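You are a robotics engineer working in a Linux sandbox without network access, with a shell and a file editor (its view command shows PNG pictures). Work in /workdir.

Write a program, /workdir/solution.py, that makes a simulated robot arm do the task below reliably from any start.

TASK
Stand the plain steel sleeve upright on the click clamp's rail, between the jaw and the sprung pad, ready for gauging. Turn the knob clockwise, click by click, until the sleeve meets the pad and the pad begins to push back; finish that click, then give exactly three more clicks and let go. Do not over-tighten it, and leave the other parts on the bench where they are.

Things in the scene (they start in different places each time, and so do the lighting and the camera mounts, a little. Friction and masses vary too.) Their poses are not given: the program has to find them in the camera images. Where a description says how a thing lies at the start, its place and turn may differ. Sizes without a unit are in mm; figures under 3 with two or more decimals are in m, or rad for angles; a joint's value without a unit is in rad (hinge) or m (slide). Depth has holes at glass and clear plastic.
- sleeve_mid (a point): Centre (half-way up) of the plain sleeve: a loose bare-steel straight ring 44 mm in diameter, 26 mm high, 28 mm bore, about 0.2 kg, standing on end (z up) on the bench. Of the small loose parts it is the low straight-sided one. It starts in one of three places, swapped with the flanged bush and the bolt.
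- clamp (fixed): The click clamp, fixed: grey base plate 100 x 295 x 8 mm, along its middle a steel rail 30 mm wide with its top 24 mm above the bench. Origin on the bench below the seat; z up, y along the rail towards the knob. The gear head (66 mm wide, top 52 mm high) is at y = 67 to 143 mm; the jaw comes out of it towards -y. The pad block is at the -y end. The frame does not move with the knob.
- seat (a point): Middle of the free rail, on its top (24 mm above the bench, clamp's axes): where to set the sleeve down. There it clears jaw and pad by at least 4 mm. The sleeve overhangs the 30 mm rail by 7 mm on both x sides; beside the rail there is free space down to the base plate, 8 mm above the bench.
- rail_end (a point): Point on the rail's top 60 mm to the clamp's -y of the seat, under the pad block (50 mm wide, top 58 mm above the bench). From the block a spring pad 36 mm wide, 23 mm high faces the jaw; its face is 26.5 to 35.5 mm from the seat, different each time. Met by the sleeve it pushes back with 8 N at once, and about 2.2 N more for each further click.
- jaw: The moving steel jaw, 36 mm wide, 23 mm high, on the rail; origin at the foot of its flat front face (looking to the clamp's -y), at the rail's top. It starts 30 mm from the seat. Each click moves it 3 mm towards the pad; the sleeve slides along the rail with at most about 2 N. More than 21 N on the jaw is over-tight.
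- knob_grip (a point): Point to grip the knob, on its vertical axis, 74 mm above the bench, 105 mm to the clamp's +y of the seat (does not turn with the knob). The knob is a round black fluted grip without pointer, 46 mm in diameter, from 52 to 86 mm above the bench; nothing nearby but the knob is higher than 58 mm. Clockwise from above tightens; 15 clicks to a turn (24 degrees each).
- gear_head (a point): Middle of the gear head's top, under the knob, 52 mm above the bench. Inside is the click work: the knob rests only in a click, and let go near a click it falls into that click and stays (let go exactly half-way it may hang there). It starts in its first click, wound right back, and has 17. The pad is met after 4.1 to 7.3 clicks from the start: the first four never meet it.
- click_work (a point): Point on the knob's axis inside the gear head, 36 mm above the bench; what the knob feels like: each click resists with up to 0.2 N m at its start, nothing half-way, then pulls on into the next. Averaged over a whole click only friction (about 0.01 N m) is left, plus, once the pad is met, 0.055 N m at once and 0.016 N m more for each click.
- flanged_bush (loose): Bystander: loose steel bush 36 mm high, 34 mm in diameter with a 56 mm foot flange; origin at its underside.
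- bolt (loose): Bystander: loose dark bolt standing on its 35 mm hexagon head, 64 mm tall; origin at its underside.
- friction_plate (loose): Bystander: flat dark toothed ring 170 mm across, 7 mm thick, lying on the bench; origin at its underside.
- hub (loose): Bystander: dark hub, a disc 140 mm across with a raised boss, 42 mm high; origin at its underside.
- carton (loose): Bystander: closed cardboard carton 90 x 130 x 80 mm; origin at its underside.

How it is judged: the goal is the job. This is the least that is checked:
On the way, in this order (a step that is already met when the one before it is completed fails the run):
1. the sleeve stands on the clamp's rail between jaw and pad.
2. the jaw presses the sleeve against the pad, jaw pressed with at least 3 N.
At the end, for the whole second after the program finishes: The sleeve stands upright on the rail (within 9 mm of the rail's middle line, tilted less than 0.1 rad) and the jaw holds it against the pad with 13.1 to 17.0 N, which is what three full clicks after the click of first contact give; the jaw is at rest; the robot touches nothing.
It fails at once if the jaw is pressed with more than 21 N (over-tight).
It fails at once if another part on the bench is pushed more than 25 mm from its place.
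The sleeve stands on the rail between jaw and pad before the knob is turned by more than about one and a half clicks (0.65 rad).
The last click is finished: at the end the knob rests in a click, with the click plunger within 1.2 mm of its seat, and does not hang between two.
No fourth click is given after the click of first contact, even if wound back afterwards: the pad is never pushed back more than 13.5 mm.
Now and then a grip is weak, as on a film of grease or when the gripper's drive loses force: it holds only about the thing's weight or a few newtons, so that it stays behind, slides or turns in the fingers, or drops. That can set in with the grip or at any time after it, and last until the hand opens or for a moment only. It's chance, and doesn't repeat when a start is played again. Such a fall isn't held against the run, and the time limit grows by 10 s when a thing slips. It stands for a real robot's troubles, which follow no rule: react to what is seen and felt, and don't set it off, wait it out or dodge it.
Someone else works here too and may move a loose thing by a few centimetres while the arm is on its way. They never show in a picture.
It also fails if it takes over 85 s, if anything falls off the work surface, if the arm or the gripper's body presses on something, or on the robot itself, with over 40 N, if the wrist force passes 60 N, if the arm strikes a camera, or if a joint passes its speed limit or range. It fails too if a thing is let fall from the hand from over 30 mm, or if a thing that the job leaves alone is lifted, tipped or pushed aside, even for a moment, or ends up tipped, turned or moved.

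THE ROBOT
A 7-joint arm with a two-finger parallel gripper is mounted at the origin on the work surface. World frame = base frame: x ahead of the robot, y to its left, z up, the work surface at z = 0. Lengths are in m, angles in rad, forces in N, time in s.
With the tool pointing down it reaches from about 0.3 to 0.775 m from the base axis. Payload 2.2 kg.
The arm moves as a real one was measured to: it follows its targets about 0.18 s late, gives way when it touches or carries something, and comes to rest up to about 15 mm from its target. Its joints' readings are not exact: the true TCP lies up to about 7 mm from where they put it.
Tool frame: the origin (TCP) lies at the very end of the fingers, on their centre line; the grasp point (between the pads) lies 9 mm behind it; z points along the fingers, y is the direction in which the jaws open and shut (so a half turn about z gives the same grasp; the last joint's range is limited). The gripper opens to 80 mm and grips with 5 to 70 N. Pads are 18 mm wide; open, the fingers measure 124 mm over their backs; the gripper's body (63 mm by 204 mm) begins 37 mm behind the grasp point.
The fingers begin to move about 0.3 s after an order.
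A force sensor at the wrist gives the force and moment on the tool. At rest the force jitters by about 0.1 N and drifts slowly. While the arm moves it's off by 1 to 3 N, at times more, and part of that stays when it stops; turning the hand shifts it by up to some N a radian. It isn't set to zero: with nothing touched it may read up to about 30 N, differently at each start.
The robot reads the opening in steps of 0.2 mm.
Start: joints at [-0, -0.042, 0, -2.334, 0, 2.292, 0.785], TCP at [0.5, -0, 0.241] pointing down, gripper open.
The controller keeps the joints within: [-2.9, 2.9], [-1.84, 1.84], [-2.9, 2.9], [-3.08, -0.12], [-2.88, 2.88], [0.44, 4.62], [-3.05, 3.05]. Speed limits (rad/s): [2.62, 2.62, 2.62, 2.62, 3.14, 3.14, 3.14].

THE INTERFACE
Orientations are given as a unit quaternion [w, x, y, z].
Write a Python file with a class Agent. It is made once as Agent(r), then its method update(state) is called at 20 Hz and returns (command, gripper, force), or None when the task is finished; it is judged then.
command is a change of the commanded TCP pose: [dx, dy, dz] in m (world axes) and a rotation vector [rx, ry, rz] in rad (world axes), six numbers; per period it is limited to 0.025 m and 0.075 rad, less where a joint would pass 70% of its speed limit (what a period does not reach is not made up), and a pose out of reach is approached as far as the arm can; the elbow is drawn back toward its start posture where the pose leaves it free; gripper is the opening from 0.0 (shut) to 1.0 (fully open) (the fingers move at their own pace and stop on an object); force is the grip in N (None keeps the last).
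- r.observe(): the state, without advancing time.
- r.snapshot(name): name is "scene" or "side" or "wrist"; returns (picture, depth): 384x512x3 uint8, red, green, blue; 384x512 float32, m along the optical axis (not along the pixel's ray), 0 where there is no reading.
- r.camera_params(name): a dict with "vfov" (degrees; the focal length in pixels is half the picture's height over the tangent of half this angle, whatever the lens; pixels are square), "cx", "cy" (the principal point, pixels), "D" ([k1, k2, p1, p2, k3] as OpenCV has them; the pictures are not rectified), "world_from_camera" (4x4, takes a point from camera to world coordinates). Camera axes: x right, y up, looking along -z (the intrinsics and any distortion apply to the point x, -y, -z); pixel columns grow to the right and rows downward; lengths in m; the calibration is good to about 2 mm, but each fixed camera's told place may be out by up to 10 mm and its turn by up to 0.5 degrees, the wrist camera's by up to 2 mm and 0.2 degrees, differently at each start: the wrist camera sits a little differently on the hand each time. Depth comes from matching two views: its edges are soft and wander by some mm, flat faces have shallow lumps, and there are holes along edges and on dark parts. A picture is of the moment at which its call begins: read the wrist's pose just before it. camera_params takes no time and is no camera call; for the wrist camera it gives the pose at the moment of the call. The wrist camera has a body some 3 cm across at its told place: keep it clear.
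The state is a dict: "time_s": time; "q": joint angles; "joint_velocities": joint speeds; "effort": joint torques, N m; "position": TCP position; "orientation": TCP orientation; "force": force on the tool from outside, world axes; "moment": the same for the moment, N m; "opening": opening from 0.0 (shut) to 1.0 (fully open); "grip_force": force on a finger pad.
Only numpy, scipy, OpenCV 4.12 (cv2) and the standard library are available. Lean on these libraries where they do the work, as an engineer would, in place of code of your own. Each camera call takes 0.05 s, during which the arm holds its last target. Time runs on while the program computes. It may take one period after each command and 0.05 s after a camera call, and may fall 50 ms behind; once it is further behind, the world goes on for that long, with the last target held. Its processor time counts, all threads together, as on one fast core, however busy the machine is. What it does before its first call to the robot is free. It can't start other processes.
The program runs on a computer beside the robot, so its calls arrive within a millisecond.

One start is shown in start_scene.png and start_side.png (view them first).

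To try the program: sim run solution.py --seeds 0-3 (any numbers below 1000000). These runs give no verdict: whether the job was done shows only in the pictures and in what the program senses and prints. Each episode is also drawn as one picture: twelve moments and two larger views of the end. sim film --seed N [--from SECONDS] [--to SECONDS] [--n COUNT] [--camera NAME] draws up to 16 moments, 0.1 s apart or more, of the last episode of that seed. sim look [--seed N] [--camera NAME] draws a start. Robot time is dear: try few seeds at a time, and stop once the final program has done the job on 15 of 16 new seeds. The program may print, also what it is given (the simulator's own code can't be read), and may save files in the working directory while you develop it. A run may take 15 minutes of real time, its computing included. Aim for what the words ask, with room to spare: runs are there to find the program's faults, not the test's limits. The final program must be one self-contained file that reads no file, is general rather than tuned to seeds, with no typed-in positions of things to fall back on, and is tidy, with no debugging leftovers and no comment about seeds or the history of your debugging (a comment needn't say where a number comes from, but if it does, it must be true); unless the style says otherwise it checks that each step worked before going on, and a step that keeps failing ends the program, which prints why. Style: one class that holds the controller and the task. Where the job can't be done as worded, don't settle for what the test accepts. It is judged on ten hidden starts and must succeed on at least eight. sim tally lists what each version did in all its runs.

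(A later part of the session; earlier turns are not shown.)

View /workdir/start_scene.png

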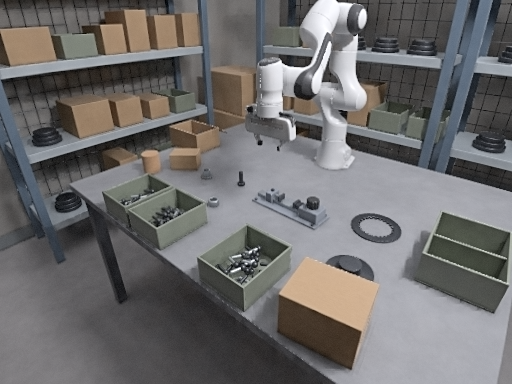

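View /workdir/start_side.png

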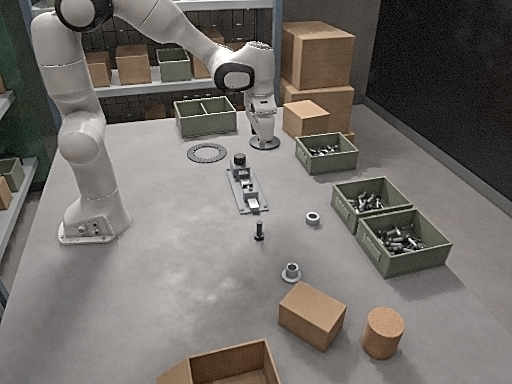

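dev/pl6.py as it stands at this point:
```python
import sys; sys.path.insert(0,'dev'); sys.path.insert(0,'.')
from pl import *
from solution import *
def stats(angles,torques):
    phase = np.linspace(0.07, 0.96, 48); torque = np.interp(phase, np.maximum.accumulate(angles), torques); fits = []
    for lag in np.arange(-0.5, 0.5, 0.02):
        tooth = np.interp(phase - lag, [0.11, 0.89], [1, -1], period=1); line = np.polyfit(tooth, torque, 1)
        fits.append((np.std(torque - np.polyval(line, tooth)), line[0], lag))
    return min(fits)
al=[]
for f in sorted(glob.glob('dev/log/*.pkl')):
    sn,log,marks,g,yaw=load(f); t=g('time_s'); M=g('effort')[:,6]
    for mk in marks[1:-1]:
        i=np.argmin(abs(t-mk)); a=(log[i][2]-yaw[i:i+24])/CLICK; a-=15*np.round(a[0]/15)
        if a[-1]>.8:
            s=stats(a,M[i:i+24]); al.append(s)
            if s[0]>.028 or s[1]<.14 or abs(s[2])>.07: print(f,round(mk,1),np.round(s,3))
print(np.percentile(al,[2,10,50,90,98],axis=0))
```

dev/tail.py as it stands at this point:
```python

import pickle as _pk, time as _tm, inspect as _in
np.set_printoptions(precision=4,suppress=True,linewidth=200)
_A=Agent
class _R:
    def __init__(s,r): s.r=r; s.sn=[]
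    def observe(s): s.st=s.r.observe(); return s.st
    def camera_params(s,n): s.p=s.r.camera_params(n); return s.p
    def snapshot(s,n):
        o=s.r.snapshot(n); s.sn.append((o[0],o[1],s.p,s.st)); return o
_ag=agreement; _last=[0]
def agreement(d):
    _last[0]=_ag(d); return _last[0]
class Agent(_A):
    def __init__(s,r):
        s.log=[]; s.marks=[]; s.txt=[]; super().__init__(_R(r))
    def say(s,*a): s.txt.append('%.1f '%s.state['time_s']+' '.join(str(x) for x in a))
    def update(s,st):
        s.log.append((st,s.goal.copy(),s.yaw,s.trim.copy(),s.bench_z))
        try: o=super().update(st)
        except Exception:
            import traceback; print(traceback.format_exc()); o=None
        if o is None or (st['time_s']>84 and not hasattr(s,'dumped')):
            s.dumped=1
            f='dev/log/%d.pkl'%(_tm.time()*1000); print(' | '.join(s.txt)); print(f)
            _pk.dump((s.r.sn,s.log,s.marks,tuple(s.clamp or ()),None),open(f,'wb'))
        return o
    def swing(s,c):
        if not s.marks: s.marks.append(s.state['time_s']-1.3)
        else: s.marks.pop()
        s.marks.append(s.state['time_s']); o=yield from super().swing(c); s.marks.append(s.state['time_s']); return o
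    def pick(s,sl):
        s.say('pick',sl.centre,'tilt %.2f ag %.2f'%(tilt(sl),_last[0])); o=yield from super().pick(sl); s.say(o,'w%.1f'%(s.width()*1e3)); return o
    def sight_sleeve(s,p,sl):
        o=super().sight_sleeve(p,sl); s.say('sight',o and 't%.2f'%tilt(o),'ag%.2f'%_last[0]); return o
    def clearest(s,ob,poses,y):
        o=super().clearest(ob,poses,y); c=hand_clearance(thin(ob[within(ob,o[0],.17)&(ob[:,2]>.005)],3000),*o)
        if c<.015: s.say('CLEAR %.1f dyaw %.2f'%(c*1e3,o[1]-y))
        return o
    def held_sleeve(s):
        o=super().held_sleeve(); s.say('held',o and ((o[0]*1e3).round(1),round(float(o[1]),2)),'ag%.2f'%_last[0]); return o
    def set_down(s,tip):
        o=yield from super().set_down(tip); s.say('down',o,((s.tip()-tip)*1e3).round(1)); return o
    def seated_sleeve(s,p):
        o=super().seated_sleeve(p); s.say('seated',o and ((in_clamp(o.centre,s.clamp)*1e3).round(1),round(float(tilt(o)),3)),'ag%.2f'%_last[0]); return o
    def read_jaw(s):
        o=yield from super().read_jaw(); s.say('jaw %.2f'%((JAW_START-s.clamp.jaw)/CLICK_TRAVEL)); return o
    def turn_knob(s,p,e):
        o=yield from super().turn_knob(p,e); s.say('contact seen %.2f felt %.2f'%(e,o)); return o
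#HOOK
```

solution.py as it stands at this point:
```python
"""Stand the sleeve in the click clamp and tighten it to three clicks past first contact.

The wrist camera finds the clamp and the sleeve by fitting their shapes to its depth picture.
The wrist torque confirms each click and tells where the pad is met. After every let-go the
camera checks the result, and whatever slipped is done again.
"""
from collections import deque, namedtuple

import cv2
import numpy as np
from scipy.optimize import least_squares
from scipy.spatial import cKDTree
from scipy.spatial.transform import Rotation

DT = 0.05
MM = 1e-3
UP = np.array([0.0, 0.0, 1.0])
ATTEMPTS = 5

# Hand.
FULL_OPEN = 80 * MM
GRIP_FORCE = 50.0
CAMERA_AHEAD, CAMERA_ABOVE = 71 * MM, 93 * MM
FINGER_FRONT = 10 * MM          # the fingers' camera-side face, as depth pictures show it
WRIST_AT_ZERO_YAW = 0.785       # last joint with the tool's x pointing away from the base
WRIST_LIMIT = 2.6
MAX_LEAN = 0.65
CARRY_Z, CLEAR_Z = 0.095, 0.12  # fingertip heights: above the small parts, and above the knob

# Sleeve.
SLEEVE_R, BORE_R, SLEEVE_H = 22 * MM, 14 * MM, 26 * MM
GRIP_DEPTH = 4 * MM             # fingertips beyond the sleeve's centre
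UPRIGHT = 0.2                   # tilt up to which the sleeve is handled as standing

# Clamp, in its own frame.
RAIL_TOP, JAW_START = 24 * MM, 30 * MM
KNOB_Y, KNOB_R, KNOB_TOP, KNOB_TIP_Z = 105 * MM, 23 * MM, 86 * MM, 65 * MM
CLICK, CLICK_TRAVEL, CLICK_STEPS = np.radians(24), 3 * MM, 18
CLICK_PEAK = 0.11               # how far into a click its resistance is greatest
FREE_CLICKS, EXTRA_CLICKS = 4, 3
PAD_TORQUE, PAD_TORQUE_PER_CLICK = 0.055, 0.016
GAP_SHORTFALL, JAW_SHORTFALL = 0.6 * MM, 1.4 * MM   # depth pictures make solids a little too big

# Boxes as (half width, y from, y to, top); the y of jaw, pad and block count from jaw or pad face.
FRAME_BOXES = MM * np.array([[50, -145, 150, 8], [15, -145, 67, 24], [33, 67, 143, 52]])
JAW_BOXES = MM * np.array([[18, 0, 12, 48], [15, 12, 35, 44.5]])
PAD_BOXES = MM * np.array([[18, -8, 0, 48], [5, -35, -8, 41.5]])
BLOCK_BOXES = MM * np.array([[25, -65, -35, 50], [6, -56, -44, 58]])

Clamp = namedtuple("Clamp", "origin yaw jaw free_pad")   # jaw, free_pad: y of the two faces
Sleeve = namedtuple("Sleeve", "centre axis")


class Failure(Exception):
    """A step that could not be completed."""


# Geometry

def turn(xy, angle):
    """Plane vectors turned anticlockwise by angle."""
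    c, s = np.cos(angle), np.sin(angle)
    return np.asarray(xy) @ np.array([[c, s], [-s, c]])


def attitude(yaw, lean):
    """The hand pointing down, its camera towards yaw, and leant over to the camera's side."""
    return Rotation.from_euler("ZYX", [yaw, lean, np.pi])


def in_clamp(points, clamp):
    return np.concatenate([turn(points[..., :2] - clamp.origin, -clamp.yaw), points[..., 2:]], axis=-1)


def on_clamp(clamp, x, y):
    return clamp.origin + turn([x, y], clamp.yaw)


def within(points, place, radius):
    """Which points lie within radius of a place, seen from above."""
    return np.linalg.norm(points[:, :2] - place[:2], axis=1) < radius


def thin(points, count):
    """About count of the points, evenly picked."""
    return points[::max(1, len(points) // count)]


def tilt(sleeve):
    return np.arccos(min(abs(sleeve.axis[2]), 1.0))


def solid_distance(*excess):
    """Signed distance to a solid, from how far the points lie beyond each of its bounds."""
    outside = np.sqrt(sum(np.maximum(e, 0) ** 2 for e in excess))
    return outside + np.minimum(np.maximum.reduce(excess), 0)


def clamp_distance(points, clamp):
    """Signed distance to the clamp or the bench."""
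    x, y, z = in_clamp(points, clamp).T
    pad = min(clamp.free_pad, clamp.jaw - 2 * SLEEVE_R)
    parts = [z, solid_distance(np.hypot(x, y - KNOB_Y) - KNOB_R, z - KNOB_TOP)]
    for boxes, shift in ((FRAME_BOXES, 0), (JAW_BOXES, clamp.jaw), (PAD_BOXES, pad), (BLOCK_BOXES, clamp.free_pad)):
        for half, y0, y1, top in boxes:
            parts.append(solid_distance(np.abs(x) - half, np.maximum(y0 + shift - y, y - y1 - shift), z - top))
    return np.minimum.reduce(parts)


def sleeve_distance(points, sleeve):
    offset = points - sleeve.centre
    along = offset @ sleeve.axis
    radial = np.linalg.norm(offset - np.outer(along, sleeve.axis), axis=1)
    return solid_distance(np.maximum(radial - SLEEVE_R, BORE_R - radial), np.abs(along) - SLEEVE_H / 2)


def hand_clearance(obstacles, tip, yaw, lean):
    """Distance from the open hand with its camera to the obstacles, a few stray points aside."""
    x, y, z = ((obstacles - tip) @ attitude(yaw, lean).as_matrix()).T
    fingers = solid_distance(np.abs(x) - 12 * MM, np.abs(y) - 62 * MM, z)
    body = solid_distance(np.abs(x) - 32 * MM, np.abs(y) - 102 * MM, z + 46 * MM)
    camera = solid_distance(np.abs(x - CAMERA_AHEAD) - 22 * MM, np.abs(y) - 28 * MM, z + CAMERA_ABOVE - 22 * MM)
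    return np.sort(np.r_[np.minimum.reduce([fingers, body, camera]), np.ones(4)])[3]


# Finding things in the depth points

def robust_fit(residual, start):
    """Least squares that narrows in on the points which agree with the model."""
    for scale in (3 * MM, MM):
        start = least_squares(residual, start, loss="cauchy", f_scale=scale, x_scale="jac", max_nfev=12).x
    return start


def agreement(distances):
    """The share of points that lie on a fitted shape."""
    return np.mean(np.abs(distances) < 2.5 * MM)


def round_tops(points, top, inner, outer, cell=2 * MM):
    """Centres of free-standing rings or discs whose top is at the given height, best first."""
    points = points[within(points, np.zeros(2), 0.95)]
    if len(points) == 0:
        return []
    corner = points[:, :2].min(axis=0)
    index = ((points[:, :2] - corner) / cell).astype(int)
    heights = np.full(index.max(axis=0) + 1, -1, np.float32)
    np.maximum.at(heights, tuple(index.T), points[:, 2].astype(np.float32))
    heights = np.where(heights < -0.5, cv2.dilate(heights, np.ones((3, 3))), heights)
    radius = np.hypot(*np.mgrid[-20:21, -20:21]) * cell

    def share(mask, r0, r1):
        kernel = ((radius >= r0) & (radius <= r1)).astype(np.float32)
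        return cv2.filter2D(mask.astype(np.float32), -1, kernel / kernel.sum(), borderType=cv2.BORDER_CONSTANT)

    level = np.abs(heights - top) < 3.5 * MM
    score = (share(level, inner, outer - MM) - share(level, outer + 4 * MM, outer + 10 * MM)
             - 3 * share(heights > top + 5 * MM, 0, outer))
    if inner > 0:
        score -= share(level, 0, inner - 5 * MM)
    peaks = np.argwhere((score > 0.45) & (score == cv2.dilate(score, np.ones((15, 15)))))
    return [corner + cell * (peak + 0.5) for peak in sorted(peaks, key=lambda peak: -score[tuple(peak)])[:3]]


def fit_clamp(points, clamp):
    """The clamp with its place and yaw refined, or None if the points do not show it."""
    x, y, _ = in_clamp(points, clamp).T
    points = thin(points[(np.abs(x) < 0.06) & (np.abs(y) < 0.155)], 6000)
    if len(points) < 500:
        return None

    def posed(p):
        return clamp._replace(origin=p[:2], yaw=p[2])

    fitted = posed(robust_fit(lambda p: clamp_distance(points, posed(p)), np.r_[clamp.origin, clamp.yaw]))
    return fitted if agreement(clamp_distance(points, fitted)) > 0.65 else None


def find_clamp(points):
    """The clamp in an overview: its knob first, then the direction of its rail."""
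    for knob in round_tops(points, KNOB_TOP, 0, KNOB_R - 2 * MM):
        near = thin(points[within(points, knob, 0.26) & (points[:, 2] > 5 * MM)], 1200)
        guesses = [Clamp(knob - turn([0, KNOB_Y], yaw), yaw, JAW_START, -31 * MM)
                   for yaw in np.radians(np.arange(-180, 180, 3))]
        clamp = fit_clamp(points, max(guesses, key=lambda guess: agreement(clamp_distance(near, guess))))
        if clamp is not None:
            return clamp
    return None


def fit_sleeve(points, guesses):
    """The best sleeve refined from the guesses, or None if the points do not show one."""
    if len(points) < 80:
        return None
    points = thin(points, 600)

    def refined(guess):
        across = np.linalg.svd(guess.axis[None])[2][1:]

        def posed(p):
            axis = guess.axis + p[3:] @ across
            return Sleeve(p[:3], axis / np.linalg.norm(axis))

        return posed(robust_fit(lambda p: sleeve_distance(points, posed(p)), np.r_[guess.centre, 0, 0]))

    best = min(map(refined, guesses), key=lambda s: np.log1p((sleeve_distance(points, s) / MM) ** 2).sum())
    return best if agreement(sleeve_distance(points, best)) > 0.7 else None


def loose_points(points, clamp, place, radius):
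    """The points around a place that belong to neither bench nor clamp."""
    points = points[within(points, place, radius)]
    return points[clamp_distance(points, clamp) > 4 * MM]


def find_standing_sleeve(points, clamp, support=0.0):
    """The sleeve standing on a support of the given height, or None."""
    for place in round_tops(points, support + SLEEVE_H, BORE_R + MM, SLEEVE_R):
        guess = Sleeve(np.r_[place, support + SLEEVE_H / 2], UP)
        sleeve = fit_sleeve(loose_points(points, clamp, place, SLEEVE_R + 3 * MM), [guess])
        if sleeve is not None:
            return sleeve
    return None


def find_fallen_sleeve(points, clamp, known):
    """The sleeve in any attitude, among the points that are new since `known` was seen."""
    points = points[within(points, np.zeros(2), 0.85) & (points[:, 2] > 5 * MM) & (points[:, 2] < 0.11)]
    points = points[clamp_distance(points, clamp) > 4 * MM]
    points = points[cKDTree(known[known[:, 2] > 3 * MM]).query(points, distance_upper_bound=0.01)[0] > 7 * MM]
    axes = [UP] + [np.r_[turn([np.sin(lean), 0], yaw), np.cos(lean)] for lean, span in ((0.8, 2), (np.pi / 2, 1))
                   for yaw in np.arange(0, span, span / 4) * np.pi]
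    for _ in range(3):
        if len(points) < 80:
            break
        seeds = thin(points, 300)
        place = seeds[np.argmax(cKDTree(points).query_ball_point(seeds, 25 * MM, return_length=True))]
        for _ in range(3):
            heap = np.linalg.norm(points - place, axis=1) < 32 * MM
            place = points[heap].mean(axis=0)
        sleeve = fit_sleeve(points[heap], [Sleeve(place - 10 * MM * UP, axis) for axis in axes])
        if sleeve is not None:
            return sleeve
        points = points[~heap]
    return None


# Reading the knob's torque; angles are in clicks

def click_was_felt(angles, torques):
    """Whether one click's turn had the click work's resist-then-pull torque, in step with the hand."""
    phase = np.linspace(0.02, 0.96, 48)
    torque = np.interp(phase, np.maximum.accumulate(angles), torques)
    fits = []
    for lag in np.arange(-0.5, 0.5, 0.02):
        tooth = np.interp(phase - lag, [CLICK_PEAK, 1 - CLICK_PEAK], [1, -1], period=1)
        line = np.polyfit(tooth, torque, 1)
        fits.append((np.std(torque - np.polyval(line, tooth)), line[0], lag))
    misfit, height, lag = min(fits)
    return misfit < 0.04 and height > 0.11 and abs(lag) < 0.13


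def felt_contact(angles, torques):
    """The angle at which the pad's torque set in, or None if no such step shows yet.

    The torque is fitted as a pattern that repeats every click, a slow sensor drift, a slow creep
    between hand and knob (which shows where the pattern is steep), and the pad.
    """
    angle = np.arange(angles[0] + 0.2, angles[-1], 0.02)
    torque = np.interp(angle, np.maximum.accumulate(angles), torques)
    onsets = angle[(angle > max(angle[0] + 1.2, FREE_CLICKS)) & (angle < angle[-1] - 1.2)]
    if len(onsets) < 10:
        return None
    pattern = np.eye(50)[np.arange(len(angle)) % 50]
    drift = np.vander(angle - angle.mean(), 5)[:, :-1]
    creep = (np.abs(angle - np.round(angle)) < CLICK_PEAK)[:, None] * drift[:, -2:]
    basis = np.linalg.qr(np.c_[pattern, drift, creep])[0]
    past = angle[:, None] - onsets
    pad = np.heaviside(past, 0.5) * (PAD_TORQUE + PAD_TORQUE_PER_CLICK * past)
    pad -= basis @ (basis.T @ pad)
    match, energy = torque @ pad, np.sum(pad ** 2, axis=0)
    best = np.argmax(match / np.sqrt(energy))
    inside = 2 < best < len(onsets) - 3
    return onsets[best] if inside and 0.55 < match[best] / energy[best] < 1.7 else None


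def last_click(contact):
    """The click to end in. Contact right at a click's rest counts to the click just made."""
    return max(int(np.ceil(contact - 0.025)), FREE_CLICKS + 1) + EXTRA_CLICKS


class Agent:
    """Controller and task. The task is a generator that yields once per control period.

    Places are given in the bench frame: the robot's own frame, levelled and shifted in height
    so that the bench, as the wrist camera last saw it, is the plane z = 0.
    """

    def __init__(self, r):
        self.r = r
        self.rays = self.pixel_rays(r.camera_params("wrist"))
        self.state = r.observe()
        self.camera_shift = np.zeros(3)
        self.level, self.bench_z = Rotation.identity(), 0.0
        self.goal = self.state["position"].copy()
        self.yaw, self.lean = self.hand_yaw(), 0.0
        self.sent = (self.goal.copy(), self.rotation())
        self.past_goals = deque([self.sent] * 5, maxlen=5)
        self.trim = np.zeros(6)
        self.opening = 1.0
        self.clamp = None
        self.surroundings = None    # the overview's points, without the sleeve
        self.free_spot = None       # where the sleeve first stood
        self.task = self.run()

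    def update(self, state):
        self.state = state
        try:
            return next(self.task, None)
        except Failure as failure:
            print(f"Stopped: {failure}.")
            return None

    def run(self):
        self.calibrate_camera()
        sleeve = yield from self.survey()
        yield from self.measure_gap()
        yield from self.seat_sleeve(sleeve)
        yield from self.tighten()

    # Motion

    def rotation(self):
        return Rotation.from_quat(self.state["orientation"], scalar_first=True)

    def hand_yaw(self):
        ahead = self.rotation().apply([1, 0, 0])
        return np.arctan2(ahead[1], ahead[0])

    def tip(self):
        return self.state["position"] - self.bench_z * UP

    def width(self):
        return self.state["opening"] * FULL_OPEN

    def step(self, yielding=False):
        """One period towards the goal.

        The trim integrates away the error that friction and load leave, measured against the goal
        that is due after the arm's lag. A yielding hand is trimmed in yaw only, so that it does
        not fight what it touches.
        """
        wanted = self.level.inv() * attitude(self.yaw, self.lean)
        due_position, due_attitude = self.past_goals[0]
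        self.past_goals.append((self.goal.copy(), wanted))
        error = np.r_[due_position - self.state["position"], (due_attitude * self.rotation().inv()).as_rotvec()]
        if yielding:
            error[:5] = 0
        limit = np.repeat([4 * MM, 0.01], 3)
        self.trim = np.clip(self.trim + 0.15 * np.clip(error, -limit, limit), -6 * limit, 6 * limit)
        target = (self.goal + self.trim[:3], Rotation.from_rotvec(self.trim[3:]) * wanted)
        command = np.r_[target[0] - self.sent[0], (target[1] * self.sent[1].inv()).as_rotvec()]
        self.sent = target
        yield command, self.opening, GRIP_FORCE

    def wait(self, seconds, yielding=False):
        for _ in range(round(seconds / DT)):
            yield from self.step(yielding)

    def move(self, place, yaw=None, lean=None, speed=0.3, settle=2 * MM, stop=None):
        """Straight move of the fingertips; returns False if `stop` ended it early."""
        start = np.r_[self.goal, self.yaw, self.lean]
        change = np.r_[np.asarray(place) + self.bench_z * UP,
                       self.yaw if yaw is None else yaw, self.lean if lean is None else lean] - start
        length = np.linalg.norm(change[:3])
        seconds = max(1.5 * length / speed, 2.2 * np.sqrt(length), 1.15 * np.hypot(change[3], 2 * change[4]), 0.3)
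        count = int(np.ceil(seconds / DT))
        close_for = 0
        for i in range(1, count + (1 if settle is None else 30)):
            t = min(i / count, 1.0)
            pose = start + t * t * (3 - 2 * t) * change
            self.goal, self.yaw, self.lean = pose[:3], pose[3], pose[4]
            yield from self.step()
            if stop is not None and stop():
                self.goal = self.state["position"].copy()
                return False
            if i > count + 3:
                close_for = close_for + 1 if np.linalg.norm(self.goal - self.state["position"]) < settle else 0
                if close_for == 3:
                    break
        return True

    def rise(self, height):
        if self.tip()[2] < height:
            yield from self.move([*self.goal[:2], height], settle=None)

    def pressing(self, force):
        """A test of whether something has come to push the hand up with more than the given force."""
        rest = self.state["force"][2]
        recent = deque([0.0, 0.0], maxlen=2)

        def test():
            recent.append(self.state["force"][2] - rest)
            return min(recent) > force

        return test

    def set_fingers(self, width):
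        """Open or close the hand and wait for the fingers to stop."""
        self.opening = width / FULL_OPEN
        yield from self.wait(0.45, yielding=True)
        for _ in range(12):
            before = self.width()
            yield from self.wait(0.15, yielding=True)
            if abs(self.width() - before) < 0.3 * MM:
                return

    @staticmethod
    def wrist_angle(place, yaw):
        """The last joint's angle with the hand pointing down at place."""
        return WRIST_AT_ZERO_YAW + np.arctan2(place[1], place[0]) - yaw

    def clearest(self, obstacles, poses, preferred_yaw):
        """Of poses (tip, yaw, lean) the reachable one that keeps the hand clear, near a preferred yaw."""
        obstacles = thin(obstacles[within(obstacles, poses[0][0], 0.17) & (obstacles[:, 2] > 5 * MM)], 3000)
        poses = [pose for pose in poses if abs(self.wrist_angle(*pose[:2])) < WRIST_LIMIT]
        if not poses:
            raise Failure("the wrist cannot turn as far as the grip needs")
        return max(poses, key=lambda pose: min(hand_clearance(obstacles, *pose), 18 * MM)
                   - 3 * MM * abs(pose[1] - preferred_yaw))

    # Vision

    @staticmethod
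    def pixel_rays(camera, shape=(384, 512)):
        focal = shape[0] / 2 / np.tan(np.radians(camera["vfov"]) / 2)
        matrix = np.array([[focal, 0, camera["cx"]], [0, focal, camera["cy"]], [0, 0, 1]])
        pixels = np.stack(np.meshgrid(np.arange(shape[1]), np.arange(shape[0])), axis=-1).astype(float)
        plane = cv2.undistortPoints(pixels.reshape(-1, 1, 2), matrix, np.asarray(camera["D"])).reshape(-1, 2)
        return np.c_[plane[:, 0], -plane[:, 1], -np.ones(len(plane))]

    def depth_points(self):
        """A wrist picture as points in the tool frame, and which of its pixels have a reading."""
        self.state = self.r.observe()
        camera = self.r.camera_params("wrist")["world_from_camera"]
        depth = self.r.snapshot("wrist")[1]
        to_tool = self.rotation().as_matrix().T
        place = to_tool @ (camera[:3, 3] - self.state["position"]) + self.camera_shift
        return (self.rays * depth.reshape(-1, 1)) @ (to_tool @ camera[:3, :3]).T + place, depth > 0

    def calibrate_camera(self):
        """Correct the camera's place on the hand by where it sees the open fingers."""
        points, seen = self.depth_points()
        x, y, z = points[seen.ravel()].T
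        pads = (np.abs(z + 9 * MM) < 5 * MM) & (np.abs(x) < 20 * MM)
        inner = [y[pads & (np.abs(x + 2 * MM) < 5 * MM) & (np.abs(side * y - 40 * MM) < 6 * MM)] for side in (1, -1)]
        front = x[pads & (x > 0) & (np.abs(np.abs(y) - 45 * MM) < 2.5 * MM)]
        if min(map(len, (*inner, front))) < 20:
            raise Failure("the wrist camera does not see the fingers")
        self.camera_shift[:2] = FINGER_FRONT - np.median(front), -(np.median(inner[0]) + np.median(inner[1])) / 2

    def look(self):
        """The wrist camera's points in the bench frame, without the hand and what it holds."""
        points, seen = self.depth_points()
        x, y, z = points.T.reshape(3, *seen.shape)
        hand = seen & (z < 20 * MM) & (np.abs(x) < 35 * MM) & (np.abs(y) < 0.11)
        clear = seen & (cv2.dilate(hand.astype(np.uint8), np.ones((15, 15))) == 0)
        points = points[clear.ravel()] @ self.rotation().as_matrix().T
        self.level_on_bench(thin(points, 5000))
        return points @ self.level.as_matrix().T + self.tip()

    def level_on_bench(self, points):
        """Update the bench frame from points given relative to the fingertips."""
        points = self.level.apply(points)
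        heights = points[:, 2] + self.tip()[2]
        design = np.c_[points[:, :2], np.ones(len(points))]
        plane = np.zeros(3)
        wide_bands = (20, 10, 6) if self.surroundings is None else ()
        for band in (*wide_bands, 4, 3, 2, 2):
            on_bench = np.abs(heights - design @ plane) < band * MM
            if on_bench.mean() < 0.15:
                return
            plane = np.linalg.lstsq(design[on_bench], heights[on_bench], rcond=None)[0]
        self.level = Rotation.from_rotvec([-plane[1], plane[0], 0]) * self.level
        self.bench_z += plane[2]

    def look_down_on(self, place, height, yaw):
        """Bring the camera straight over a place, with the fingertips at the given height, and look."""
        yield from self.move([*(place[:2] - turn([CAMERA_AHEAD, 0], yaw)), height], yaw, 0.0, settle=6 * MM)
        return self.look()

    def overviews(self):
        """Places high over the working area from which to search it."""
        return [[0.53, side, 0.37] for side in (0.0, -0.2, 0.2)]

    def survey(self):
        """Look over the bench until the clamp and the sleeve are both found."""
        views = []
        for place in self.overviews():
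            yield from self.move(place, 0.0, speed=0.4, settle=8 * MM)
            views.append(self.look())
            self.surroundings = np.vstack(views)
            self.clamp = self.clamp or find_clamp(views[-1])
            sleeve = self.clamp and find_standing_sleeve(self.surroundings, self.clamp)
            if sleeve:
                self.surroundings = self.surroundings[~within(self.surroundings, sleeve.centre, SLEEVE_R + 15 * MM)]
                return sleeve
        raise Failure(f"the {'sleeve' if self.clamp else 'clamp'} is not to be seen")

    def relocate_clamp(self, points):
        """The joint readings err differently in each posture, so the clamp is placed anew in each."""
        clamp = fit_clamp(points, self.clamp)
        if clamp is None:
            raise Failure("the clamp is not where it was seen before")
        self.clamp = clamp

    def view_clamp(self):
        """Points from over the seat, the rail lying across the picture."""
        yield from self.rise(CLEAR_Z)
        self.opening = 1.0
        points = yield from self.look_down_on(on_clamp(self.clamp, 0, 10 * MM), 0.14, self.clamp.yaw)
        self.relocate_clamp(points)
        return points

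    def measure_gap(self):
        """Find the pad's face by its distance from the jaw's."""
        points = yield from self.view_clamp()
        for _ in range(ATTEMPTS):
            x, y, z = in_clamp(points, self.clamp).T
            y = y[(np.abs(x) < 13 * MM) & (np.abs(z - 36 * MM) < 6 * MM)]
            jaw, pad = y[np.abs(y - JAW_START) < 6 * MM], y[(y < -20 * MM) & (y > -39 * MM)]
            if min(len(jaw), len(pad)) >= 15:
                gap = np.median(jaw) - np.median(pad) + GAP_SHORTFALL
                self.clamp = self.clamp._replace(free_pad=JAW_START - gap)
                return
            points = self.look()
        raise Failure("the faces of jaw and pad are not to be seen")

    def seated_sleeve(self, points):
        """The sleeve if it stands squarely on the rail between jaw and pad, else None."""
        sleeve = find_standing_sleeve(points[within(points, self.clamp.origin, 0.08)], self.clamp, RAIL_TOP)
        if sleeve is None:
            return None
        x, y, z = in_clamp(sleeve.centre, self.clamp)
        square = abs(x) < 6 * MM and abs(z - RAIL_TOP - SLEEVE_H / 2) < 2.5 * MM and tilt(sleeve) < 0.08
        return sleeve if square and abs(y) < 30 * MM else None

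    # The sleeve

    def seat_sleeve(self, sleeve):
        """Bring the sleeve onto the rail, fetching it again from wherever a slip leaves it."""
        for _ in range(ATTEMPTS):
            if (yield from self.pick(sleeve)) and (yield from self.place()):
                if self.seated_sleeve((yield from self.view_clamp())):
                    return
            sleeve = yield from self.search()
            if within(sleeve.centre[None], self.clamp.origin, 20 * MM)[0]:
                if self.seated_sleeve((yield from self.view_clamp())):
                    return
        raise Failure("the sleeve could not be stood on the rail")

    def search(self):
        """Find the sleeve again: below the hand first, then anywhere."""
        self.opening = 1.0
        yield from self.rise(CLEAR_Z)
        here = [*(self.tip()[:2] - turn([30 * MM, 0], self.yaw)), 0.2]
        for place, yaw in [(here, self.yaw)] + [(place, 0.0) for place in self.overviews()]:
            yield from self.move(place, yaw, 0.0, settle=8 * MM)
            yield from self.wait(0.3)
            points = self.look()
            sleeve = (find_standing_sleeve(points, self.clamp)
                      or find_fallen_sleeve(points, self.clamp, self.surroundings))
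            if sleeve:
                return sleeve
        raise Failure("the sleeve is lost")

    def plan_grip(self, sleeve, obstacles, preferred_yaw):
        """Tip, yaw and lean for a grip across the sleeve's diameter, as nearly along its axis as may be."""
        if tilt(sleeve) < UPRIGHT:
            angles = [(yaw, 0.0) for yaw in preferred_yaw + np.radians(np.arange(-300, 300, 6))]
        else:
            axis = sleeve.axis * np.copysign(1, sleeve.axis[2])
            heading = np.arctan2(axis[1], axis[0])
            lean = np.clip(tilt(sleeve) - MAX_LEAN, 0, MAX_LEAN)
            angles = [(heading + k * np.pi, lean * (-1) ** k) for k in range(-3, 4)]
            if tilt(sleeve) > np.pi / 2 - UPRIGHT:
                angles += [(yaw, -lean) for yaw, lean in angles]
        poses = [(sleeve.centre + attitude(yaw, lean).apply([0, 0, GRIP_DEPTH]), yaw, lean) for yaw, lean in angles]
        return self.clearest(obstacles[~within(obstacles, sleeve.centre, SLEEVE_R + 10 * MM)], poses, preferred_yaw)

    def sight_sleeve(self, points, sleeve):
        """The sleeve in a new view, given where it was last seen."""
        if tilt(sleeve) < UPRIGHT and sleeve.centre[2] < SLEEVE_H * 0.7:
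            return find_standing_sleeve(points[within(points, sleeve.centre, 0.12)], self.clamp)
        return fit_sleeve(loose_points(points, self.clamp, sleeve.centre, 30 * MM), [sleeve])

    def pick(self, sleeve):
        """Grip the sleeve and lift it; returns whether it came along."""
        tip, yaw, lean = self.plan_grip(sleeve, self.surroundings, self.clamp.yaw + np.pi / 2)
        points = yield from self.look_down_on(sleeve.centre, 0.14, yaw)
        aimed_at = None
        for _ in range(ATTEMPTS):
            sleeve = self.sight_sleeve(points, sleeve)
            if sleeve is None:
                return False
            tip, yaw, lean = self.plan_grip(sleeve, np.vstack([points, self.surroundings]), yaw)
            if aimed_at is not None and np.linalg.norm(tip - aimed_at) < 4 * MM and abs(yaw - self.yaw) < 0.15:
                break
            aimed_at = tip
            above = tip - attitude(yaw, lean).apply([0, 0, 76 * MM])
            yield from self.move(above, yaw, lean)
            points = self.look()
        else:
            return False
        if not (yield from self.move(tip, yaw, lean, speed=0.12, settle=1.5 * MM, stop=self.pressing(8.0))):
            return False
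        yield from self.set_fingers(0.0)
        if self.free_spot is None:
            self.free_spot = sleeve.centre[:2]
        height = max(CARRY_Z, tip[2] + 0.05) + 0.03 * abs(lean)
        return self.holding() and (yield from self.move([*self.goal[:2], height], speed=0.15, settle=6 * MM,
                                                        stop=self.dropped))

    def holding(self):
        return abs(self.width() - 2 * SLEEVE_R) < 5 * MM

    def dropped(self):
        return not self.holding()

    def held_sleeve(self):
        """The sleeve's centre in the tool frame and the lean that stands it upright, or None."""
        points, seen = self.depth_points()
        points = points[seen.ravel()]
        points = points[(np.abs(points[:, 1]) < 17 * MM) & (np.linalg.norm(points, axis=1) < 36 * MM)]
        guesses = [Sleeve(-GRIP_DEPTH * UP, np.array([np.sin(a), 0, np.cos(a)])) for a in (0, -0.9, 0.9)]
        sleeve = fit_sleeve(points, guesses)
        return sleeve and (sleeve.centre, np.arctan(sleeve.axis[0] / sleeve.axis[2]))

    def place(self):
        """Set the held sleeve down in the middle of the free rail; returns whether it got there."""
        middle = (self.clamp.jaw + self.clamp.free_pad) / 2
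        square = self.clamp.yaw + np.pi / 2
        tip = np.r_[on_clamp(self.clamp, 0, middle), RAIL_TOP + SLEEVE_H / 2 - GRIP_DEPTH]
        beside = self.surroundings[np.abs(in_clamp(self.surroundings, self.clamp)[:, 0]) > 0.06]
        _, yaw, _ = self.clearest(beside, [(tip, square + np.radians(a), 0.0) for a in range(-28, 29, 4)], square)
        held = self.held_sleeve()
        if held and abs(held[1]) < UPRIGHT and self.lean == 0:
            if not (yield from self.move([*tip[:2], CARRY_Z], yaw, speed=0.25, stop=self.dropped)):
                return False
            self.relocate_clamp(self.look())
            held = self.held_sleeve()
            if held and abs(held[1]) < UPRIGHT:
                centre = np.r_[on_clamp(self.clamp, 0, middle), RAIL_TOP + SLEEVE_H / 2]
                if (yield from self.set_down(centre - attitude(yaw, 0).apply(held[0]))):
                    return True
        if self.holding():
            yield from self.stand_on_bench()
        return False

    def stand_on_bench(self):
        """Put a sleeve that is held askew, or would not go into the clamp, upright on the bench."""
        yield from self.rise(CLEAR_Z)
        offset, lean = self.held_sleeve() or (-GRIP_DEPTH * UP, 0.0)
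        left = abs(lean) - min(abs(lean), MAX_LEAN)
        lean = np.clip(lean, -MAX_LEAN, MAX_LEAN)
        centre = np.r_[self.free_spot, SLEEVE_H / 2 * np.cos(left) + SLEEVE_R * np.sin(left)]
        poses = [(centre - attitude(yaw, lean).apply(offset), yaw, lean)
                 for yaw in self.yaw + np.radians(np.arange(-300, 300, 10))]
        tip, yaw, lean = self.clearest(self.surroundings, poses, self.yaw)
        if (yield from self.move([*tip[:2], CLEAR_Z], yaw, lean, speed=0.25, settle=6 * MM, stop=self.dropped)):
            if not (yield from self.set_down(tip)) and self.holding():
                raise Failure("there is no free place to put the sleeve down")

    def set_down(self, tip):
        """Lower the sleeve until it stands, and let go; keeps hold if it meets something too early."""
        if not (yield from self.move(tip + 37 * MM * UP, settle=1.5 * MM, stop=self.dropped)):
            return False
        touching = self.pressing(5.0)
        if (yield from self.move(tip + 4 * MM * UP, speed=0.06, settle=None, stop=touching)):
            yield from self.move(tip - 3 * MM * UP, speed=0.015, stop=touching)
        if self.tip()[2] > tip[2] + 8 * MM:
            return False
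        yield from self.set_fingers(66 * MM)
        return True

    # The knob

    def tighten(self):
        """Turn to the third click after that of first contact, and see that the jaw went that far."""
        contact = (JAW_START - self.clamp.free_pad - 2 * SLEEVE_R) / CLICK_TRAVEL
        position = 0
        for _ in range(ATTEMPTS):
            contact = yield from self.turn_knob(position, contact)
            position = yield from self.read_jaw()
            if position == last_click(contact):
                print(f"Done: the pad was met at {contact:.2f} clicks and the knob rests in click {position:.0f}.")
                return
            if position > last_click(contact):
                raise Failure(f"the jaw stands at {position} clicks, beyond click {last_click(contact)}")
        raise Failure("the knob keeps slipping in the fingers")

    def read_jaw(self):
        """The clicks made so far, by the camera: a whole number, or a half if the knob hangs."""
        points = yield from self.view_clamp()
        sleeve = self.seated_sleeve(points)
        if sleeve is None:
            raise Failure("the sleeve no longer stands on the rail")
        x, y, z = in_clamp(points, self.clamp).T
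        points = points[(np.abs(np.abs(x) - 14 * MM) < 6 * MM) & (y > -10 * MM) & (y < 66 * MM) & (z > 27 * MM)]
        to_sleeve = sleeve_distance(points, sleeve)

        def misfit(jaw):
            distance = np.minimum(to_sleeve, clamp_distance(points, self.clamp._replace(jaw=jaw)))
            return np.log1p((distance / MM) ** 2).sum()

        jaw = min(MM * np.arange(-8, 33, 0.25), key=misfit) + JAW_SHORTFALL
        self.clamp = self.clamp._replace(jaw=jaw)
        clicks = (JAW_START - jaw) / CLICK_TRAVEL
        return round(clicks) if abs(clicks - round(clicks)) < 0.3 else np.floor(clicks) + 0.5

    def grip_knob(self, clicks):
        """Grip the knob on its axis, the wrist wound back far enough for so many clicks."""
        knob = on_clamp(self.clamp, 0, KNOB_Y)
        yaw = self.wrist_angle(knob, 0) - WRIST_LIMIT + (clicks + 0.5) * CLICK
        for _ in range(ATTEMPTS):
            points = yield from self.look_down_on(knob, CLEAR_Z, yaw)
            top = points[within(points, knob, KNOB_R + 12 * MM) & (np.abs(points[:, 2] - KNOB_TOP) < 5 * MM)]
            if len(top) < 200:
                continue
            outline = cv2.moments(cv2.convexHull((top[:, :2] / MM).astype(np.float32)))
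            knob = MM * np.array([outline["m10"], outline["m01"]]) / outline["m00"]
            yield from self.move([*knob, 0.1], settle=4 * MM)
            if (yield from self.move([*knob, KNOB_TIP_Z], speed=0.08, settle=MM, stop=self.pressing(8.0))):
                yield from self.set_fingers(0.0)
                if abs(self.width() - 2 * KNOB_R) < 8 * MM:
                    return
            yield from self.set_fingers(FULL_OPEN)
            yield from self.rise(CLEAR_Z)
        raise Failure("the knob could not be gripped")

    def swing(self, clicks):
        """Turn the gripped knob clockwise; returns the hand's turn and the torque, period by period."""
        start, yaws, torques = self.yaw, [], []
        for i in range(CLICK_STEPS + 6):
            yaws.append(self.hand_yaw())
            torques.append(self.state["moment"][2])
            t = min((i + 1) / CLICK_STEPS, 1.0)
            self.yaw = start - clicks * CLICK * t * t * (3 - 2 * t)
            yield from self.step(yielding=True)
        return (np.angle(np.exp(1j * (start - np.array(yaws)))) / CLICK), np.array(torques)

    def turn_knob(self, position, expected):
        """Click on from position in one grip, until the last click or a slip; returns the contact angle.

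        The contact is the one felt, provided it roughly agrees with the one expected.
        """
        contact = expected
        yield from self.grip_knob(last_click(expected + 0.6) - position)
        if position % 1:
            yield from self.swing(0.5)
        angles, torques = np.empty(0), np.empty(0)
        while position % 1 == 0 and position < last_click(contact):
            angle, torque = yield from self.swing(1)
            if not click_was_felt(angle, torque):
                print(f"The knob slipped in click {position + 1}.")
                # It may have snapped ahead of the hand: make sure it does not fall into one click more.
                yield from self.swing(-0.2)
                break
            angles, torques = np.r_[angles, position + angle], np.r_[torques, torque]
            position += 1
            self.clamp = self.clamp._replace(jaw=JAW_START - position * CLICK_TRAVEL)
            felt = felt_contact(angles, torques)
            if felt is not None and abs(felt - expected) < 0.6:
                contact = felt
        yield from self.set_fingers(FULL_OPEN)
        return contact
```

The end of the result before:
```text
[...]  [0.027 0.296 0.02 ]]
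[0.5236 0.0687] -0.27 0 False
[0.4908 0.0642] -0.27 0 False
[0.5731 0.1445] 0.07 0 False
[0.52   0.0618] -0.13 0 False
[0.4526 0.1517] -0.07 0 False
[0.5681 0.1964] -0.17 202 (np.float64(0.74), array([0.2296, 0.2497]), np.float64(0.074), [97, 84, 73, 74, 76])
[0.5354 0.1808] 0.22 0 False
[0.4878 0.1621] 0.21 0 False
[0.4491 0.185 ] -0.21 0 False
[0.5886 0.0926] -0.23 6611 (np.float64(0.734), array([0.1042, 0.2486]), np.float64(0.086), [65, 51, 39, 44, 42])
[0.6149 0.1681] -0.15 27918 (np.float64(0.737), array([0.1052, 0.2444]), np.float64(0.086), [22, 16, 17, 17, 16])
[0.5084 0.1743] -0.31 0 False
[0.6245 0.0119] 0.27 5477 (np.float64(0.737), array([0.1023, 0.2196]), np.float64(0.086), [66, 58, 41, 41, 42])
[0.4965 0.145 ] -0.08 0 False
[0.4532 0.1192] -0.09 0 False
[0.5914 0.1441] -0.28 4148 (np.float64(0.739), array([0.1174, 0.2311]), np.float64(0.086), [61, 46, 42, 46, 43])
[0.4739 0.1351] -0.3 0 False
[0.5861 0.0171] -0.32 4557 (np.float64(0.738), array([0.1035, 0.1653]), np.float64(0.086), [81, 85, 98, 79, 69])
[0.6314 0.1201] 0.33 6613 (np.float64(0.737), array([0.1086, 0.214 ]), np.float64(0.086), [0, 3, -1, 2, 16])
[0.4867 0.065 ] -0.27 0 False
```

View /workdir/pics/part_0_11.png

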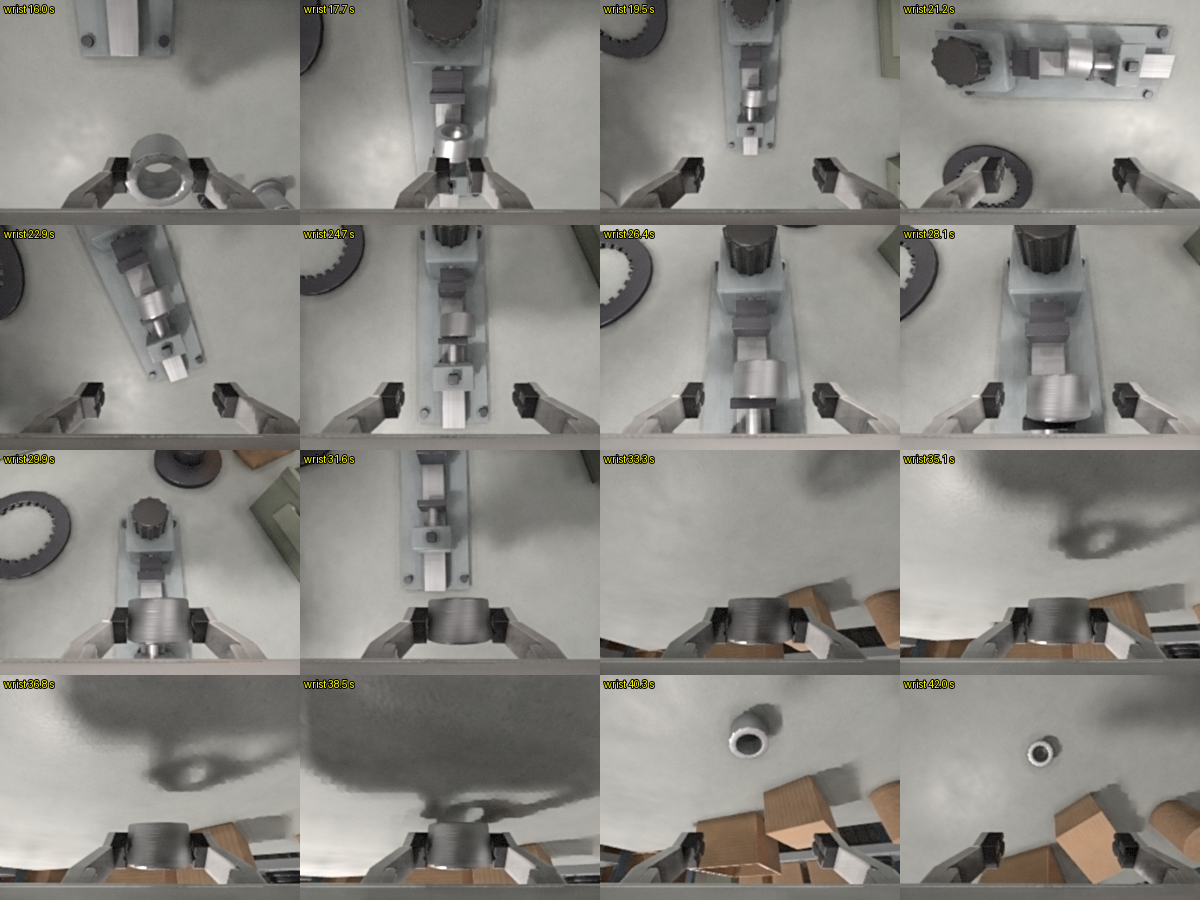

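```bash
cd /workdir; python3 - <<'E'
s=open('solution.py').read()
def rep(a,b):
    global s
    assert s.count(a)==1,a
    s=s.replace(a,b)
rep("The wrist torque confirms","The last joint's torque confirms")
rep("camera checks the result, and whatever slipped is done again.","camera checks the result, and whatever slipped is done again.")
rep('''tells where the pad is met. After every let-go the
camera checks''','''tells where the pad is met. After every let-go
the camera checks''')
rep('self.state["moment"][2]','self.state["effort"][6]')
rep("np.linspace(0.02, 0.96, 48)","np.linspace(0.07, 0.96, 48)")
rep("misfit < 0.04 and height > 0.11","misfit < 0.038 and height > 0.15")
rep("a slow sensor drift, a slow creep\n    between","a slow drift, a slow creep\n    between")
rep("-6 * limit, 6 * limit","-10 * limit, 10 * limit")
rep('''    def overviews(self):
        """Places high over the working area from which to search it."""
        return [[0.53, side, 0.37] for side in (0.0, -0.2, 0.2)]

''','')
rep("\n# Sleeve.\n","OVERVIEWS = [(0.53, side, 0.37) for side in (0.0, -0.2, 0.2)]   # where the hand goes to search the bench\n\n# Sleeve.\n")
rep('''        views = []
        for place in self.overviews():
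            yield from self.move(place, 0.0, speed=0.4, settle=8 * MM)
            views.append(self.look())
            self.surroundings = np.vstack(views)
            self.clamp = self.clamp or find_clamp(views[-1])
            sleeve = self.clamp and find_standing_sleeve(self.surroundings, self.clamp)
''','''        yield from self.move(OVERVIEWS[0], 0.0, -0.35, speed=0.4, settle=15 * MM)
        self.surroundings = self.look()     # the far side, for what may be in the hand's way
        for place in OVERVIEWS:
            yield from self.move(place, 0.0, 0.0, speed=0.4, settle=15 * MM)
            points = self.look()
            self.surroundings = np.vstack([self.surroundings, points])
            self.clamp = self.clamp or find_clamp(points) or find_clamp(self.surroundings)
            sleeve = self.clamp and find_standing_sleeve(points, self.clamp)
''')
rep('''                self.surroundings = self.surroundings[~within(self.surroundings, sleeve.centre, SLEEVE_R + 15 * MM)]
''','''                self.surroundings = obstacles_around(self.surroundings, sleeve)
''')
rep('''def find_standing_sleeve(''','''def obstacles_around(points, sleeve):
    """The points that belong to neither bench nor sleeve."""
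    return points[(points[:, 2] > 3 * MM) & ~within(points, sleeve.centre, SLEEVE_R + 10 * MM)]


def find_standing_sleeve(''')
rep("cKDTree(known[known[:, 2] > 3 * MM])","cKDTree(known)")
rep("# the overview's points, without the sleeve","# points of all that stands on the bench, the sleeve aside")
rep("for place in self.overviews()]","for place in OVERVIEWS]")
rep("self.clearest(obstacles[~within(obstacles, sleeve.centre, SLEEVE_R + 10 * MM)], poses, preferred_yaw)","self.clearest(obstacles_around(obstacles, sleeve), poses, preferred_yaw)")
rep('''        aimed_at = None
''','''        obstacles, aimed_at = self.surroundings, None
''')
rep('''            tip, yaw, lean = self.plan_grip(sleeve, np.vstack([points, self.surroundings]), yaw)
''','''            obstacles = np.vstack([obstacles, obstacles_around(points, sleeve)])
            tip, yaw, lean = self.plan_grip(sleeve, obstacles, yaw)
''')
rep('''        return self.holding() and (yield from self.move([*self.goal[:2], height], speed=0.15, settle=6 * MM,
                                                        stop=self.dropped))
''','''        if not self.slipping() and (yield from self.move([*tip[:2], height], speed=0.15, settle=6 * MM,
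                                                         stop=self.slipping)):
            return True
        if self.holding():
            yield from self.move(tip, speed=0.1, settle=4 * MM, stop=self.pressing(5.0))
        return False
''')
rep('''    def held_sleeve(self):''','''    def slipping(self):
        return self.dropped() or self.state["grip_force"] < GRIP_FORCE / 2

    def held_sleeve(self):''')
rep('''        self.opening = 1.0
        yield from self.rise(CLEAR_Z)
        here =''','''        if self.state["grip_force"] > 1.0:
            yield from self.set_fingers(FULL_OPEN)
        self.opening = 1.0
        yield from self.rise(CLEAR_Z)
        here =''')
rep('''        touching = self.pressing(5.0)
        if (yield from self.move(tip + 4 * MM * UP, speed=0.06, settle=None, stop=touching)):
            yield from self.move(tip - 3 * MM * UP, speed=0.015, stop=touching)
''','''        touching = self.pressing(5.0)

        def landed():
            return touching() or self.dropped()

        if (yield from self.move(tip + 4 * MM * UP, speed=0.06, settle=None, stop=landed)):
            yield from self.move(tip - 3 * MM * UP, speed=0.015, stop=landed)
''')
rep("def seated_sleeve(self, points):","def seated_sleeve(self, points, off_line=5 * MM):")
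rep("square = abs(x) < 6 * MM and","square = abs(x) < off_line and")
rep('''        sleeve = self.seated_sleeve(points)
''','''        sleeve = self.seated_sleeve(points, off_line=9 * MM)
''')
rep("abs(clicks - round(clicks)) < 0.3 ","abs(clicks - round(clicks)) < 0.35 ")
rep("return (np.angle(np.exp(1j * (start - np.array(yaws)))) / CLICK), np.array(torques)","return np.angle(np.exp(1j * (start - np.array(yaws)))) / CLICK, np.array(torques)")
open('solution.py','w').write(s)
t=open('dev/tail.py').read().replace("def seated_sleeve(s,p):","def seated_sleeve(s,p,**k):").replace("super().seated_sleeve(p)","super().seated_sleeve(p,**k)")
open('dev/tail.py','w').write(t)
E
mv dev/log/* dev/old/; cat solution.py dev/tail.py > dev/t.py; sim run dev/t.py --seeds 1,100-106
```

```text
seed 1: ran (49.03 s, 0.38 s of it while the program computed)
  peaks (forces smoothed over 0.04 s; joint_speed as a share of its limit): {'wrist_N': 6.43, 'joint_speed': 0.51}
  printed:
    Done: the pad was met at 5.94 clicks and the knob rests in click 9.
    4.3 pick [ 0.5335 -0.2054  0.0124] tilt 0.02 ag 0.97 | 7.2 sight t0.01 ag1.00 | 9.4 sight t0.01 ag0.99 | 14.0 True w43.0 | 14.0 CLEAR 7.1 dyaw 0.49 | 14.0 held (array([ 0.9, -0.1, -6.6]), -0.0) ag0.98 | 17.6 held (array([ 0.9, -0.2, -6.5]), -0.0) ag0.97 | 22.2 down True [ 1.8  0.4 -2.2] | 25.6 seated (array([ 0.5, -1.1, 36.7]), 0.003) ag0.97 | 45.3 contact seen 5.80 felt 5.94 | 47.5 seated (array([  0.2, -19.4,  36.8]), 0.003) ag0.97 | 47.5 jaw 9.03
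    dev/log/1799214850170.pkl
seed 100: ran (50.3 s, 0.4 s of it while the program computed)
  peaks (forces smoothed over 0.04 s; joint_speed as a share of its limit): {'wrist_N': 6.21, 'joint_speed': 0.48}
  printed:
    Done: the pad was met at 5.48 clicks and the knob rests in click 9.
    4.5 pick [ 0.4665 -0.2238  0.0122] tilt 0.01 ag 0.97 | 7.4 sight t0.01 ag0.99 | 9.2 sight t0.01 ag0.98 | 13.8 True w42.9 | 13.8 held (array([ 0.7, -0.3, -4. ]), 0.0) ag0.98 | 17.9 held (array([ 0.6, -0.2, -4. ]), 0.0) ag0.98 | 22.7 down True [ 1.3  0.3 -3.5] | 25.5 seated (array([ 0.9, -0.2, 36.6]), 0.005) ag0.98 | 45.7 contact seen 5.31 felt 5.48 | 48.8 seated (array([  1. , -19.2,  36.6]), 0.002) ag0.98 | 48.8 jaw 9.20
    dev/log/1799214854522.pkl
seed 101: ran (45.93 s, 0.38 s of it while the program computed)
  peaks (forces smoothed over 0.04 s; joint_speed as a share of its limit): {'wrist_N': 6.36, 'joint_speed': 0.45}
  printed:
    Done: the pad was met at 4.48 clicks and the knob rests in click 8.
    4.1 pick [ 0.4855 -0.3476  0.0122] tilt 0.01 ag 0.95 | 6.7 sight t0.00 ag0.99 | 8.7 sight t0.00 ag0.99 | 13.2 True w42.9 | 13.2 held (array([ 1.9, -0.2, -4.8]), 0.01) ag0.97 | 16.3 held (array([ 1.8, -0.1, -4.8]), 0.01) ag0.97 | 21.2 down True [ 3.8 -0.1 -2.1] | 24.1 seated (array([ 0.3,  0.6, 36.8]), 0.004) ag0.99 | 42.3 contact seen 4.50 felt 4.48 | 44.5 seated (array([  0.5, -16.7,  36.8]), 0.002) ag0.98 | 44.5 jaw 8.20
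    dev/log/1799214848756.pkl
seed 102: ran (50.77 s, 0.42 s of it while the program computed)
  peaks (forces smoothed over 0.04 s; joint_speed as a share of its limit): {'wrist_N': 7.26, 'joint_speed': 0.52}; upsets: ['sleeve was moved 26 mm at 6.4 s']
  printed:
    Done: the pad was met at 5.84 clicks and the knob rests in click 9.
    5.0 pick [ 0.5544 -0.2988  0.0126] tilt 0.01 ag 0.97 | 7.9 sight t0.01 ag0.98 | 10.1 sight t0.01 ag0.99 | 14.7 True w43.0 | 14.7 held (array([ 1.3, -0.2, -6.5]), -0.0) ag0.98 | 18.5 held (array([ 1.2, -0.1, -6.6]), 0.0) ag0.97 | 23.3 down True [ 3.   0.4 -1. ] | 26.1 seated (array([ 0.3, -1.7, 37.1]), 0.002) ag0.99 | 46.5 contact seen 5.93 felt 5.84 | 49.3 seated (array([  0.7, -19.8,  36.9]), 0.005) ag0.99 | 49.3 jaw 9.03
    dev/log/1799214851565.pkl
seed 103: ran (48.58 s, 0.42 s of it while the program computed)
  peaks (forces smoothed over 0.04 s; joint_speed as a share of its limit): {'wrist_N': 7.99, 'joint_speed': 0.49}; upsets: ['sleeve was moved 18 mm at 5.3 s']
  printed:
    Done: the pad was met at 6.87 clicks and the knob rests in click 10.
    5.0 pick [ 0.5038 -0.2307  0.0125] tilt 0.01 ag 0.96 | 5.0 CLEAR 12.2 dyaw -0.73 | 7.3 sight t0.01 ag0.99 | 9.1 sight t0.00 ag0.98 | 13.7 True w43.0 | 13.7 held (array([ 0.6, -0. , -5.9]), 0.0) ag0.98 | 16.6 held (array([ 0.6, -0. , -5.9]), 0.0) ag0.97 | 21.6 down True [ 3.3 -0.2 -1.8] | 24.4 seated (array([-1.1, -3.1, 36.7]), 0.006) ag0.99 | 44.7 contact seen 6.85 felt 6.87 | 47.1 seated (array([ -1. , -22.7,  36.6]), 0.005) ag0.98 | 47.1 jaw 10.20
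    dev/log/1799214882376.pkl
seed 104: ran (61.78 s, 0.33 s of it while the program computed)
  peaks (forces smoothed over 0.04 s; joint_speed as a share of its limit): {'wrist_N': 7.03, 'joint_speed': 0.43}
  printed:
    Done: the pad was met at 4.96 clicks and the knob rests in click 8.
    4.5 pick [ 0.3435 -0.2601  0.0119] tilt 0.03 ag 0.96 | 7.7 sight t0.01 ag0.99 | 9.6 sight t0.00 ag0.99 | 13.7 False w43.5 | 16.7 pick [ 0.3436 -0.2572  0.0127] tilt 0.01 ag 0.99 | 18.7 sight t0.00 ag1.00 | 20.3 sight t0.01 ag0.98 | 25.9 True w42.9 | 25.9 held (array([ 1.7, -0.2, -3.3]), 0.0) ag0.98 | 30.4 held (array([ 1.5, -0.1, -3.3]), 0.01) ag0.97 | 35.7 down True [ 0.9 -0.1 -4.4] | 38.5 seated (array([ 1.7,  0.8, 36.6]), 0.004) ag0.99 | 57.5 contact seen 4.77 felt 4.96 | 60.3 seated (array([  1.6, -15.9,  36.6]), 0.003) ag0.98 | 60.3 jaw 7.87
    dev/log/1799214891079.pkl
seed 105: ran (51.17 s, 0.47 s of it while the program computed)
  peaks (forces smoothed over 0.04 s; joint_speed as a share of its limit): {'wrist_N': 6.2, 'joint_speed': 0.44}; upsets: ['sleeve was moved 29 mm at 6.3 s']
  printed:
    Done: the pad was met at 6.62 clicks and the knob rests in click 10.
    4.6 pick [ 0.3946 -0.2049  0.0126] tilt 0.01 ag 0.97 | 7.7 sight t0.00 ag0.99 | 9.6 sight t0.01 ag0.99 | 14.2 True w42.9 | 14.2 held (array([ 0.9, -0.4, -4.4]), 0.0) ag0.98 | 18.3 held (array([ 0.8, -0.5, -4.4]), 0.0) ag0.97 | 23.1 down True [ 1.   0.1 -3.8] | 25.9 seated (array([ 0.6, -2.3, 36.8]), 0.006) ag0.98 | 47.5 contact seen 6.42 felt 6.62 | 49.7 seated (array([  0.6, -22.4,  36.8]), 0.003) ag0.98 | 49.7 jaw 10.03
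    dev/log/1799214888465.pkl
seed 106: ran (50.34 s, 0.39 s of it while the program computed)
  peaks (forces smoothed over 0.04 s; joint_speed as a share of its limit): {'wrist_N': 5.8, 'joint_speed': 0.51}
  printed:
    Done: the pad was met at 6.80 clicks and the knob rests in click 10.
    4.3 pick [ 0.6092 -0.1793  0.0125] tilt 0.02 ag 0.96 | 7.2 sight t0.00 ag0.99 | 9.2 sight t0.01 ag0.98 | 13.8 True w42.9 | 13.8 held (array([ 0.5, -0.2, -4.6]), 0.0) ag0.98 | 16.6 held (array([ 0.4, -0.3, -4.7]), -0.0) ag0.98 | 21.3 down True [ 0.5  0.2 -3.1] | 24.1 seated (array([ 0.6, -2.5, 36.8]), 0.007) ag0.98 | 45.9 contact seen 6.70 felt 6.80 | 48.8 seated (array([  0.4, -22.2,  36.7]), 0.006) ag0.98 | 48.8 jaw 10.03
    dev/log/1799214887665.pkl
seed 1 drawn, picture: /workdir/pics/film_36_1.png
seed 100 drawn, picture: /workdir/pics/film_36_100.png
seed 101 drawn, picture: /workdir/pics/film_36_101.png
seed 102 drawn, picture: /workdir/pics/film_36_102.png
seed 103 drawn, picture: /workdir/pics/film_36_103.png
seed 104 drawn, picture: /workdir/pics/film_36_104.png
seed 105 drawn, picture: /workdir/pics/film_36_105.png
seed 106 drawn, picture: /workdir/pics/film_36_106.png
8 run
```

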